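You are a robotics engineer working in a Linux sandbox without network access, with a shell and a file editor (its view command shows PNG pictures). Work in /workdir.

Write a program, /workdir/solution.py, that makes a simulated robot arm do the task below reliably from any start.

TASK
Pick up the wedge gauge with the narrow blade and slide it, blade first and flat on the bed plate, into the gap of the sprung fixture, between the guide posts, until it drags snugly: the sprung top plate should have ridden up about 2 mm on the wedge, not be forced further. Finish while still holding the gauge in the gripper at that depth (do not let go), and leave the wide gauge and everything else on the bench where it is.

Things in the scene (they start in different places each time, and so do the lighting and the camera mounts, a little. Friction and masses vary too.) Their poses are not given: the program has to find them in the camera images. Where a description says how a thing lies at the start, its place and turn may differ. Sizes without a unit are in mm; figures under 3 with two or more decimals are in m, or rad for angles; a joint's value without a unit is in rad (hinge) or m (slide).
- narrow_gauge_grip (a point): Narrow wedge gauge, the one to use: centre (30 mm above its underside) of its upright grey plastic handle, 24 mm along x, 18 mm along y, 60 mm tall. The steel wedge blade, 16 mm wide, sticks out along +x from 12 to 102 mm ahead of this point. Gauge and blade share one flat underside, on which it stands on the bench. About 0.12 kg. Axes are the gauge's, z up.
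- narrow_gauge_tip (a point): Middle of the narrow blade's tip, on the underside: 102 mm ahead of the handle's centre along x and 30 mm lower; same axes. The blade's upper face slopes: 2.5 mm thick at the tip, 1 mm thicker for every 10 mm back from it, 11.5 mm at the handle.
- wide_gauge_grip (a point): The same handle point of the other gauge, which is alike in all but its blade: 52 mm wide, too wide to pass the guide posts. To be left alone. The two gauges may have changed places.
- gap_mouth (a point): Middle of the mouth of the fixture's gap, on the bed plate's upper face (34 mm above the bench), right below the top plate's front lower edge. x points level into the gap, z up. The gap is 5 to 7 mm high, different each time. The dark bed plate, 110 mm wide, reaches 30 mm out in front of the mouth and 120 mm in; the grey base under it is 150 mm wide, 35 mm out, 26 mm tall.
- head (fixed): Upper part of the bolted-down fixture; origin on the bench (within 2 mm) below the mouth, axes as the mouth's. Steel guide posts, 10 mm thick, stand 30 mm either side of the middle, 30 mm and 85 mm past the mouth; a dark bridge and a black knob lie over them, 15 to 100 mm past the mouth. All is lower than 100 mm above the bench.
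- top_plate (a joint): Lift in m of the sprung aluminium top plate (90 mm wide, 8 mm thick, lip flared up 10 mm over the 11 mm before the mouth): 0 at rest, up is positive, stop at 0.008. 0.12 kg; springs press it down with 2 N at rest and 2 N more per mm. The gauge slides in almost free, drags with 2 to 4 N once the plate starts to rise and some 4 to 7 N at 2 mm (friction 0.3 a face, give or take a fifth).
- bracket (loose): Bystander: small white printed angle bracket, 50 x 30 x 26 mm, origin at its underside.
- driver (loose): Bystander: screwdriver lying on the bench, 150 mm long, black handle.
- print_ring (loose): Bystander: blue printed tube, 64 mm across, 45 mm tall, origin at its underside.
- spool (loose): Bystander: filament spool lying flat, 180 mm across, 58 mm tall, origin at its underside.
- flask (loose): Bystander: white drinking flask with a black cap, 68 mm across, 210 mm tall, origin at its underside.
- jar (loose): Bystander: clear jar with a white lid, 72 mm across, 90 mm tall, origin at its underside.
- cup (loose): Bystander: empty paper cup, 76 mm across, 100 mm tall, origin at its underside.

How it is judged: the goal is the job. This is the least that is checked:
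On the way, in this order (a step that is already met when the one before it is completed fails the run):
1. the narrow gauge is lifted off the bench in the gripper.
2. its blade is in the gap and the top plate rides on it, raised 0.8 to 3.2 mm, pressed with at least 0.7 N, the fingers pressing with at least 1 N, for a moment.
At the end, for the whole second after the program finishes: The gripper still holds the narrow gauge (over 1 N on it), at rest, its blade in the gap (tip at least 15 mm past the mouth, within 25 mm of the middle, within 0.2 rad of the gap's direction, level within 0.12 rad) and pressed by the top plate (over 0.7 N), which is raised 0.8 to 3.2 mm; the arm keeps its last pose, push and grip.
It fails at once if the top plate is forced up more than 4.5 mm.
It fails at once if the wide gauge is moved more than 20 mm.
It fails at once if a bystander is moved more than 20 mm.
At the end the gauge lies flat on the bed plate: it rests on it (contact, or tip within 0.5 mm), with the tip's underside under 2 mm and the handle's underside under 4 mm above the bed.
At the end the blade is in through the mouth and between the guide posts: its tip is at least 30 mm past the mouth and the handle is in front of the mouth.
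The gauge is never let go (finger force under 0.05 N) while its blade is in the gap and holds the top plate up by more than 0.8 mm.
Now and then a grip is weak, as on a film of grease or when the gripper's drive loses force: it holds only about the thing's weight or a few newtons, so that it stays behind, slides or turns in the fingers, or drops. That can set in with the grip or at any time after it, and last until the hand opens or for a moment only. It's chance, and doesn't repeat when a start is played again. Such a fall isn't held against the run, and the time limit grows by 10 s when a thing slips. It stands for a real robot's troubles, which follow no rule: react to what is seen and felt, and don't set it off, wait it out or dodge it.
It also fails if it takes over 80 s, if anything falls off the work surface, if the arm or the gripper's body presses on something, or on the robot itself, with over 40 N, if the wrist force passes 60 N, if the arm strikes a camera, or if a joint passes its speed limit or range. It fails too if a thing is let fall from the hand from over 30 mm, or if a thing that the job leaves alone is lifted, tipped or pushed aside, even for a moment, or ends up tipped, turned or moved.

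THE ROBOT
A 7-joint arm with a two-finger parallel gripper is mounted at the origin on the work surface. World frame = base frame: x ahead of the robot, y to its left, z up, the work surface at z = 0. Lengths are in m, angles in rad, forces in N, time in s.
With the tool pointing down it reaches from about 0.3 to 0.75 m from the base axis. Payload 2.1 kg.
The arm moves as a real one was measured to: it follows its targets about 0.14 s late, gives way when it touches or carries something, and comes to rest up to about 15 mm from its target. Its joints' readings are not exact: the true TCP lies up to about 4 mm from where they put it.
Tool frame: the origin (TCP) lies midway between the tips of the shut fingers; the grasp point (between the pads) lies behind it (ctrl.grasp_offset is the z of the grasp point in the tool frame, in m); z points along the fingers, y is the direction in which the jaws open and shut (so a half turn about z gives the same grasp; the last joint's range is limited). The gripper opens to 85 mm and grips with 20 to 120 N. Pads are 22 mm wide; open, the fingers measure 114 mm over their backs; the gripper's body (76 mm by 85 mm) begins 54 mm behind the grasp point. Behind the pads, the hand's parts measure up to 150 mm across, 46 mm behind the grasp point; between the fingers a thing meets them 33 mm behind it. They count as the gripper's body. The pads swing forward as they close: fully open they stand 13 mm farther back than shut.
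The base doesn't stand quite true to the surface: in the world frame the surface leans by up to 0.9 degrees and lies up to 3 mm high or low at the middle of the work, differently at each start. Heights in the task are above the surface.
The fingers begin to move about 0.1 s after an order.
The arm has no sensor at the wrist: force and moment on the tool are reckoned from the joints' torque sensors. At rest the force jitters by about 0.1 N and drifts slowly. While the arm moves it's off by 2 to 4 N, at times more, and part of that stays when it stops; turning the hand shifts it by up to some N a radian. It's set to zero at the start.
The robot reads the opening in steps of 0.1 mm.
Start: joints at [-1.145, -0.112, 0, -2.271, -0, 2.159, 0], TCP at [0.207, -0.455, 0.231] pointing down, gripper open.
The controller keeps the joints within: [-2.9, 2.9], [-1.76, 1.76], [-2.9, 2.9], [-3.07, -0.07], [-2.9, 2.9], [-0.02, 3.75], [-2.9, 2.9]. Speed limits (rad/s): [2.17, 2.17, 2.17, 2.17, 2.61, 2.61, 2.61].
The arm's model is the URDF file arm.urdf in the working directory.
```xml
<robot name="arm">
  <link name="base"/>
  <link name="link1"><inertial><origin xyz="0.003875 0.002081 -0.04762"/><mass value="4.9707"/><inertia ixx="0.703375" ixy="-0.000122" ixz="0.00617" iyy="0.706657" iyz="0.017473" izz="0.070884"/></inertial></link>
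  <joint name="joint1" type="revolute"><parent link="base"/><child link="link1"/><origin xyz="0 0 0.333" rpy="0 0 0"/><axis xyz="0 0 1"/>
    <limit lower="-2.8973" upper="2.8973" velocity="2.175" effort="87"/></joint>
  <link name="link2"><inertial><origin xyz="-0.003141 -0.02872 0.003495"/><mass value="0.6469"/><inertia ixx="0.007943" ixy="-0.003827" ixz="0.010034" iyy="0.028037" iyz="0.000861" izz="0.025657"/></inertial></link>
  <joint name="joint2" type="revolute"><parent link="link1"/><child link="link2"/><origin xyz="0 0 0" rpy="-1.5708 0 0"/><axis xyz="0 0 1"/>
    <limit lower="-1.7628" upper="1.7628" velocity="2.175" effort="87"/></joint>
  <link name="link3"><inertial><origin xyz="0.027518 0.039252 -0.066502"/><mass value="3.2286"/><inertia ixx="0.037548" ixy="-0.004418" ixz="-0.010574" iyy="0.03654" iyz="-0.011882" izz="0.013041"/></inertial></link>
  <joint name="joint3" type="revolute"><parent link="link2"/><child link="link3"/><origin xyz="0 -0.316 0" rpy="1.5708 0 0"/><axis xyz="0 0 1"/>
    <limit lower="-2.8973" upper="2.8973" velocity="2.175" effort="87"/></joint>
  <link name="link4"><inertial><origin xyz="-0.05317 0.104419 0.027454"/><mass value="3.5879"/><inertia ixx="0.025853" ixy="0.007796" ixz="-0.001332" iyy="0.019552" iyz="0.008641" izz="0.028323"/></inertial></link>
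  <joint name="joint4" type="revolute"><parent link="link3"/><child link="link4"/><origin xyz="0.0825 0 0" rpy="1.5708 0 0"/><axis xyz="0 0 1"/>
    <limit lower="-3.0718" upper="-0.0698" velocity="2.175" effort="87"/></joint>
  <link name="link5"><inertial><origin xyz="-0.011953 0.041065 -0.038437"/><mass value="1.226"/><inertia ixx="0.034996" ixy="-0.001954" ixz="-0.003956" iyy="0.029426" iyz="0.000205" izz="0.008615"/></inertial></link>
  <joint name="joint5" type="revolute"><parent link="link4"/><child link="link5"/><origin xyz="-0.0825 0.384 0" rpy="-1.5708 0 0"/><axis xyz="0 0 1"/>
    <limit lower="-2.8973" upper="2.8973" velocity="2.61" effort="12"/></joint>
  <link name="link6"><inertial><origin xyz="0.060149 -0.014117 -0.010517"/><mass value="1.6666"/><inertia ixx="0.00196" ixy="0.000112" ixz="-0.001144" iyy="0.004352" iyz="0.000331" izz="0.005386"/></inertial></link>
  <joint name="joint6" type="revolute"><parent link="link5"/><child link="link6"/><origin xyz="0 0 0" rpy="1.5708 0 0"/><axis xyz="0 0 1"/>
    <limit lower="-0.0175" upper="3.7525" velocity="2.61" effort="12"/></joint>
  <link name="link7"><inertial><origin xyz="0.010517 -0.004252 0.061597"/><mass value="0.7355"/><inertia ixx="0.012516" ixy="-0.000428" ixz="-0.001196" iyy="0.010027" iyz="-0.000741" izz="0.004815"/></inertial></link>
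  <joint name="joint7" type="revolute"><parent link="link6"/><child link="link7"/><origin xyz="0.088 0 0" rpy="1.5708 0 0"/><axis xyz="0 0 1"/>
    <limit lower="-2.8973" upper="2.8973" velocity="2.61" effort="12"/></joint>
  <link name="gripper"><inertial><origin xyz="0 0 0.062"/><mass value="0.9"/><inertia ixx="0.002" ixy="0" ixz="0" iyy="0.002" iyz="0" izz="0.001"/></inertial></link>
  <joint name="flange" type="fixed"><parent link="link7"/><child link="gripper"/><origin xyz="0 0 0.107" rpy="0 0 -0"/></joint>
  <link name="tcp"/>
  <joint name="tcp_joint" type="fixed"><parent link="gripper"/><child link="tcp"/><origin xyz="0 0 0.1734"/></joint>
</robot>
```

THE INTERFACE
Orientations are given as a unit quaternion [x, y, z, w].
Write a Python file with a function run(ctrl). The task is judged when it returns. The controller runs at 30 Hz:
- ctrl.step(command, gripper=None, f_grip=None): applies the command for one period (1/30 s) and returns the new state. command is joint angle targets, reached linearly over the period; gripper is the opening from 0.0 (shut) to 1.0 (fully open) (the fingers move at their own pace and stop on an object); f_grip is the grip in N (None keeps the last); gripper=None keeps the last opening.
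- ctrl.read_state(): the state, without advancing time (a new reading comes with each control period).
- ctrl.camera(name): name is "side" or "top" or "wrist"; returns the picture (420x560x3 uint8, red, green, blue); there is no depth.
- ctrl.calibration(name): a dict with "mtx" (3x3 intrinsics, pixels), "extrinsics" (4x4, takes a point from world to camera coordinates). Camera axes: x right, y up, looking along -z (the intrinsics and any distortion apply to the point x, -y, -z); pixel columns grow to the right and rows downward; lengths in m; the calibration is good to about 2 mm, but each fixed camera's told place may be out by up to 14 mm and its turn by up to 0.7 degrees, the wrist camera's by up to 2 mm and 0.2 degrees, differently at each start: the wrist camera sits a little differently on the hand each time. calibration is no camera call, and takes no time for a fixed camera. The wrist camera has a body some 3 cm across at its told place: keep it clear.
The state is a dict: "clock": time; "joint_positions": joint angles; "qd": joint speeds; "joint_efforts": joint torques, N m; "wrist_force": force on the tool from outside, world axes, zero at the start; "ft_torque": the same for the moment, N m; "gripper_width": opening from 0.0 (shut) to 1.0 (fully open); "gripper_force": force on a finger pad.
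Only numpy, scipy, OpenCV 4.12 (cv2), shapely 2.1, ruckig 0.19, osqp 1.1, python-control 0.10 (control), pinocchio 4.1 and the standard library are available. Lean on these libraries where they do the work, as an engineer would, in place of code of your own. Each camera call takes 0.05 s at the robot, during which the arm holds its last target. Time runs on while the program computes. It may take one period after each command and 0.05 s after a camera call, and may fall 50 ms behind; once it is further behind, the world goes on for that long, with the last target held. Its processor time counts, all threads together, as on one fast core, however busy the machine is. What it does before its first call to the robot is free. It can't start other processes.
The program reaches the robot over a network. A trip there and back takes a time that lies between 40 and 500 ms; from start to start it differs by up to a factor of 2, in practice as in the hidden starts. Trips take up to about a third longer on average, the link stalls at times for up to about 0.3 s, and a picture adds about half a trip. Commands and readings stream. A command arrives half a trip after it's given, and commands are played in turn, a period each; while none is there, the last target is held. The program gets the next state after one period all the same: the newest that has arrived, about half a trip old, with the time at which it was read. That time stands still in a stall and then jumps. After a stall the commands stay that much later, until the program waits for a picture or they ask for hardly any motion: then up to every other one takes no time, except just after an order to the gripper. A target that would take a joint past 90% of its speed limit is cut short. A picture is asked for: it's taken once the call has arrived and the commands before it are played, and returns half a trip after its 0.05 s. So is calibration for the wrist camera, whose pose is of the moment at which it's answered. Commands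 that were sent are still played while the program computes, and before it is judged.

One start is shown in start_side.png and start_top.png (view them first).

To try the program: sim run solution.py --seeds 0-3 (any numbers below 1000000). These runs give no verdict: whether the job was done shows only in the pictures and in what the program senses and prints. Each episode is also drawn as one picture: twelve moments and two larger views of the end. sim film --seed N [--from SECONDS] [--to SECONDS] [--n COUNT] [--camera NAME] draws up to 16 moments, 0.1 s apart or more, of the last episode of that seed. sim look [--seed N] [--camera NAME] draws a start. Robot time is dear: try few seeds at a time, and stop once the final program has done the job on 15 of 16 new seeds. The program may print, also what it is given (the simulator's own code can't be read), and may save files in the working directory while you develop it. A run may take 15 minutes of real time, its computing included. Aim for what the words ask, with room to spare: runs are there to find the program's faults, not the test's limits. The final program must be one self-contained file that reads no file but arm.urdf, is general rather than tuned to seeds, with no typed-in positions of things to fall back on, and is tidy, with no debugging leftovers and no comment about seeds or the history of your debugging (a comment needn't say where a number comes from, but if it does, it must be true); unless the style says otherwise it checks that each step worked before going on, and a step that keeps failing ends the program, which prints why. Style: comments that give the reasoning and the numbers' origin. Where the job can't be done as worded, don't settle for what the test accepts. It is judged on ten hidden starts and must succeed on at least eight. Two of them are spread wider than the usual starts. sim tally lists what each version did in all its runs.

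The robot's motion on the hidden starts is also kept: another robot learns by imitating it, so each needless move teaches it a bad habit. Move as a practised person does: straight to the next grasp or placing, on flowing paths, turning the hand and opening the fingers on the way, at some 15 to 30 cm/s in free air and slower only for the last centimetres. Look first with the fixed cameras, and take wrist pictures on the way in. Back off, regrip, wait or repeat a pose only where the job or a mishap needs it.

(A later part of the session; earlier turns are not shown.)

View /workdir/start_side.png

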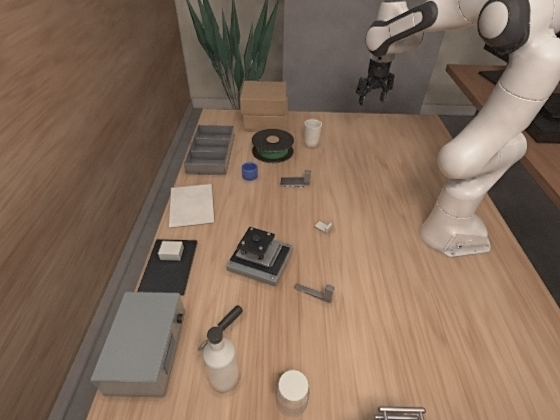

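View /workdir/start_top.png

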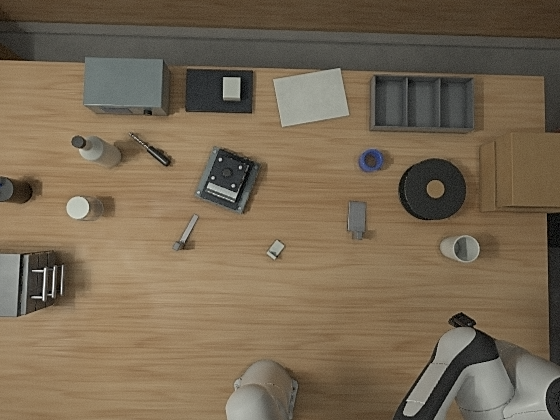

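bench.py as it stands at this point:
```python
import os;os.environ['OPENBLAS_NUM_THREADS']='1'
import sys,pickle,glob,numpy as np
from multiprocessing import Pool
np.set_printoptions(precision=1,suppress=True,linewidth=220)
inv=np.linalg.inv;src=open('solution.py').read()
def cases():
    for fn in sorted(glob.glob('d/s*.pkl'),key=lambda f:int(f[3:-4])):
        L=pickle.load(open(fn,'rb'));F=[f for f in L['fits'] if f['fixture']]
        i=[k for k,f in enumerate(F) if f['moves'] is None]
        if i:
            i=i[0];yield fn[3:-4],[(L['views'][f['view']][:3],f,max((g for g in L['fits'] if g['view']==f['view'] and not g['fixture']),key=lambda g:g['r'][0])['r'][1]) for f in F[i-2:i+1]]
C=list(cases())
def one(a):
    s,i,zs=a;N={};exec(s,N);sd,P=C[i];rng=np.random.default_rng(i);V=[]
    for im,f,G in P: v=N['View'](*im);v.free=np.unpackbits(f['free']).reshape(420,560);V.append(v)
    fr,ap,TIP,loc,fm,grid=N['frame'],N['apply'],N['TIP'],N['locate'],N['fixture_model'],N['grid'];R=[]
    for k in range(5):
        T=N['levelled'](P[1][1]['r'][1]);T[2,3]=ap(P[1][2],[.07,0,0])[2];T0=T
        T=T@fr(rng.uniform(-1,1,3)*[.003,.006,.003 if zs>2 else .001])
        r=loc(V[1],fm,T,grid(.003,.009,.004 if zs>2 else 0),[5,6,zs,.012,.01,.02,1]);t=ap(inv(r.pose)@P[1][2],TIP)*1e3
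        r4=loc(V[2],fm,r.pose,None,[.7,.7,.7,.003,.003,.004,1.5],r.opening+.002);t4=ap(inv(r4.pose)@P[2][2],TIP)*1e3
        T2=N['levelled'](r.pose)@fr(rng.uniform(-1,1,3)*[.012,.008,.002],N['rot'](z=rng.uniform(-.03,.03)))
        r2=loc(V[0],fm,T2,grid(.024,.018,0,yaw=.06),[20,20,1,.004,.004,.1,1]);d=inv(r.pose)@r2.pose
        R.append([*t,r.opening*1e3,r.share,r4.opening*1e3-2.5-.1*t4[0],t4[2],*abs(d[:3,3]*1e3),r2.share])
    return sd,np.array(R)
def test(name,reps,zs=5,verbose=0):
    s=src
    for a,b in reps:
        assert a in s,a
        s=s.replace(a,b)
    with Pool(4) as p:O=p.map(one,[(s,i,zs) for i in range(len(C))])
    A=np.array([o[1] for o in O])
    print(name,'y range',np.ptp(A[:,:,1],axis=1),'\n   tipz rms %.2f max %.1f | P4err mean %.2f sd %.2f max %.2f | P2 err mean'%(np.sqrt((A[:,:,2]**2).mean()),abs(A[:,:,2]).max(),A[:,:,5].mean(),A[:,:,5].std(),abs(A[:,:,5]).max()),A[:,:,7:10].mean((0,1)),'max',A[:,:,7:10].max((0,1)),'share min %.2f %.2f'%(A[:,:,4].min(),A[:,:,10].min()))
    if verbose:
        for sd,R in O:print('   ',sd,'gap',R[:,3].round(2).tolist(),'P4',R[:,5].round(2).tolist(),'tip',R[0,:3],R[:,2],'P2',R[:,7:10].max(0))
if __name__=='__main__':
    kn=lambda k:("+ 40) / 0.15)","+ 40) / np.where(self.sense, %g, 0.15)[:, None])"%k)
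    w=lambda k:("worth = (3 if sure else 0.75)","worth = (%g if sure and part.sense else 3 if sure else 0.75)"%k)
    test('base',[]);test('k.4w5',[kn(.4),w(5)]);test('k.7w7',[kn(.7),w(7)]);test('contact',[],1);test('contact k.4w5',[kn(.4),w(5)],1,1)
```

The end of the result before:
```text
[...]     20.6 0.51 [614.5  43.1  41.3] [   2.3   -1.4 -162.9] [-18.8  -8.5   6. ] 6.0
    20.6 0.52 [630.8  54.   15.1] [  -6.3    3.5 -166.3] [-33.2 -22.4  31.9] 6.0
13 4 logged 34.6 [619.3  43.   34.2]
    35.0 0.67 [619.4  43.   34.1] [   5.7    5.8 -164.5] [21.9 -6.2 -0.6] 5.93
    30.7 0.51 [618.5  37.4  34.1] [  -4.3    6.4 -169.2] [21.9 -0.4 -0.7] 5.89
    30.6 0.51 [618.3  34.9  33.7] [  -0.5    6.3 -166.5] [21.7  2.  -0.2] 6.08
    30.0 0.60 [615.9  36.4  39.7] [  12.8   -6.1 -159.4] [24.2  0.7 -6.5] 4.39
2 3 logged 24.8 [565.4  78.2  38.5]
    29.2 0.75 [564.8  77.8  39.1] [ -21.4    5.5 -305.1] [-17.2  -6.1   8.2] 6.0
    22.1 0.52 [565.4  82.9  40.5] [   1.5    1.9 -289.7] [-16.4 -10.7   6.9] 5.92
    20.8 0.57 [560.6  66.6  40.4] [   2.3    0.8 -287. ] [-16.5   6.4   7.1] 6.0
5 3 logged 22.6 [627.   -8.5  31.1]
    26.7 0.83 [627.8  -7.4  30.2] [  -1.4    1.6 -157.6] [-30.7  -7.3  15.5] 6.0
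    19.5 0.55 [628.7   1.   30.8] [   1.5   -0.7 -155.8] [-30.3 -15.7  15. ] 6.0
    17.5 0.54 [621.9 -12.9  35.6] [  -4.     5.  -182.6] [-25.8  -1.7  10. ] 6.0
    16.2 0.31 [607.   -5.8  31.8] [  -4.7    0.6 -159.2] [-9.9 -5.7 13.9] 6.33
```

```bash
cd /workdir; sed -i 's/i=i\[0\];yield/i=max(i[0],2);yield/' bench.py; time python3 bench.py
```

```text
base y range [0.  0.1 0.  0.  0.  0.1 0.  6.  1.  0.3 0.  0.  0.1] 
   tipz rms 1.35 max 4.1 | P4err mean -0.14 sd 0.35 max 1.01 | P2 err mean [0.5 0.8 0.7] max [1.8 5.1 2.2] share min 0.57 0.55
k.4w5 y range [0.  0.1 0.  0.  0.  0.  0.  1.4 2.9 0.1 0.  0.  0.1] 
   tipz rms 1.57 max 8.6 | P4err mean -0.21 sd 0.39 max 1.00 | P2 err mean [0.4 0.9 0.7] max [1.7 6.4 2.2] share min 0.46 0.51
k.7w7 y range [0.  0.2 0.  0.1 0.  0.  0.  1.4 2.9 0.1 0.  0.  0.1] 
   tipz rms 1.48 max 8.6 | P4err mean -0.24 sd 0.31 max 1.00 | P2 err mean [1.9 1.3 0.7] max [19.5 12.7  2.3] share min 0.36 0.19
contact y range [0.1 0.7 0.2 0.1 0.2 0.2 0.1 0.6 0.2 0.4 0.1 0.1 0.3] 
   tipz rms 0.72 max 1.9 | P4err mean -0.21 sd 0.28 max 0.93 | P2 err mean [0.5 0.8 0.7] max [1.9 4.  2.2] share min 0.56 0.56
contact k.4w5 y range [0.  0.7 0.2 0.1 0.1 0.2 0.1 0.6 0.3 0.4 0.1 0.  0.3] 
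   tipz rms 0.69 max 1.4 | P4err mean -0.21 sd 0.28 max 0.89 | P2 err mean [0.7 0.7 0.7] max [18.4  3.1  2.3] share min 0.46 0.24
    0 gap [5.96, 5.9, 5.9, 5.91, 5.91] P4 [-0.25, -0.27, -0.27, -0.27, -0.27] tip [25.3 -0.8 -0.1] [-0.1 -0.3 -0.2 -0.2 -0.2] P2 [0.2 0.3 0.4]
    1 gap [6.64, 6.69, 6.64, 6.2, 6.38] P4 [0.09, 0.13, 0.09, -0.35, -0.18] tip [26.6 -3.2  0.4] [ 0.4  0.5  0.4 -0.7 -0.3] P2 [0.5 0.6 1.1]
    2 gap [4.81, 4.84, 4.8, 4.83, 4.92] P4 [-0.3, -0.28, -0.31, -0.28, -0.18] tip [22.4 -7.5 -0.6] [-0.6 -0.5 -0.6 -0.5 -0.2] P2 [1.6 2.1 2. ]
    3 gap [5.6, 5.64, 5.63, 5.63, 5.62] P4 [-0.28, -0.26, -0.26, -0.26, -0.27] tip [25.1 -0.7  0.9] [0.9 1.  1.  1.  1. ] P2 [0.3 0.2 0.5]
    4 gap [5.91, 5.96, 5.91, 6.01, 5.97] P4 [-0.33, -0.31, -0.33, -0.27, -0.3] tip [26.3  1.5 -0.6] [-0.6 -0.5 -0.6 -0.3 -0.4] P2 [0.7 0.9 1. ]
    5 gap [5.13, 5.03, 5.14, 5.19, 5.08] P4 [-0.81, -0.89, -0.8, -0.75, -0.85] tip [25.8  0.   0.5] [0.5 0.2 0.5 0.7 0.4] P2 [18.4  2.8  2.1]
    6 gap [6.34, 6.37, 6.37, 6.32, 6.29] P4 [-0.07, -0.06, -0.05, -0.09, -0.08] tip [26.8 -4.3 -0.2] [-0.2 -0.1 -0.1 -0.2 -0.3] P2 [0.3 0.4 0.6]
    7 gap [4.37, 4.53, 4.28, 4.69, 4.5] P4 [-0.41, -0.2, -0.77, 0.05, -0.24] tip [26.6  4.3 -1.1] [-1.1 -0.8 -1.4 -0.3 -0.8] P2 [0.9 3.  1.6]
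    8 gap [5.61, 5.56, 5.65, 5.63, 5.47] P4 [-0.34, -0.41, -0.26, -0.29, -0.51] tip [26.2 -3.8  0.8] [0.8 0.6 0.9 0.9 0.4] P2 [0.5 0.8 1.2]
    9 gap [6.36, 6.46, 6.51, 6.2, 6.52] P4 [-0.22, -0.14, -0.1, -0.53, -0.1] tip [27.  -2.3 -0.1] [-0.1  0.1  0.3 -0.8  0.3] P2 [0.4 0.5 0.7]
    10 gap [6.5, 6.49, 6.6, 6.49, 6.6] P4 [0.19, 0.19, 0.24, 0.19, 0.24] tip [25.7 -1.6  0.6] [0.6 0.5 0.8 0.5 0.8] P2 [0.3 0.4 1.1]
    12 gap [6.21, 6.21, 6.2, 6.23, 6.23] P4 [0.26, 0.25, 0.24, 0.27, 0.28] tip [29.7  5.6 -1.4] [-1.4 -1.4 -1.4 -1.3 -1.3] P2 [1.9 3.1 2.3]
    13 gap [6.09, 5.95, 6.02, 5.95, 5.94] P4 [-0.06, -0.39, -0.14, -0.39, -0.4] tip [21.7 -6.5 -0.2] [-0.2 -0.6 -0.4 -0.6 -0.6] P2 [1.1 1.6 1.3]

real	0m31.616s
user	1m44.660s
sys	0m1.796s
```

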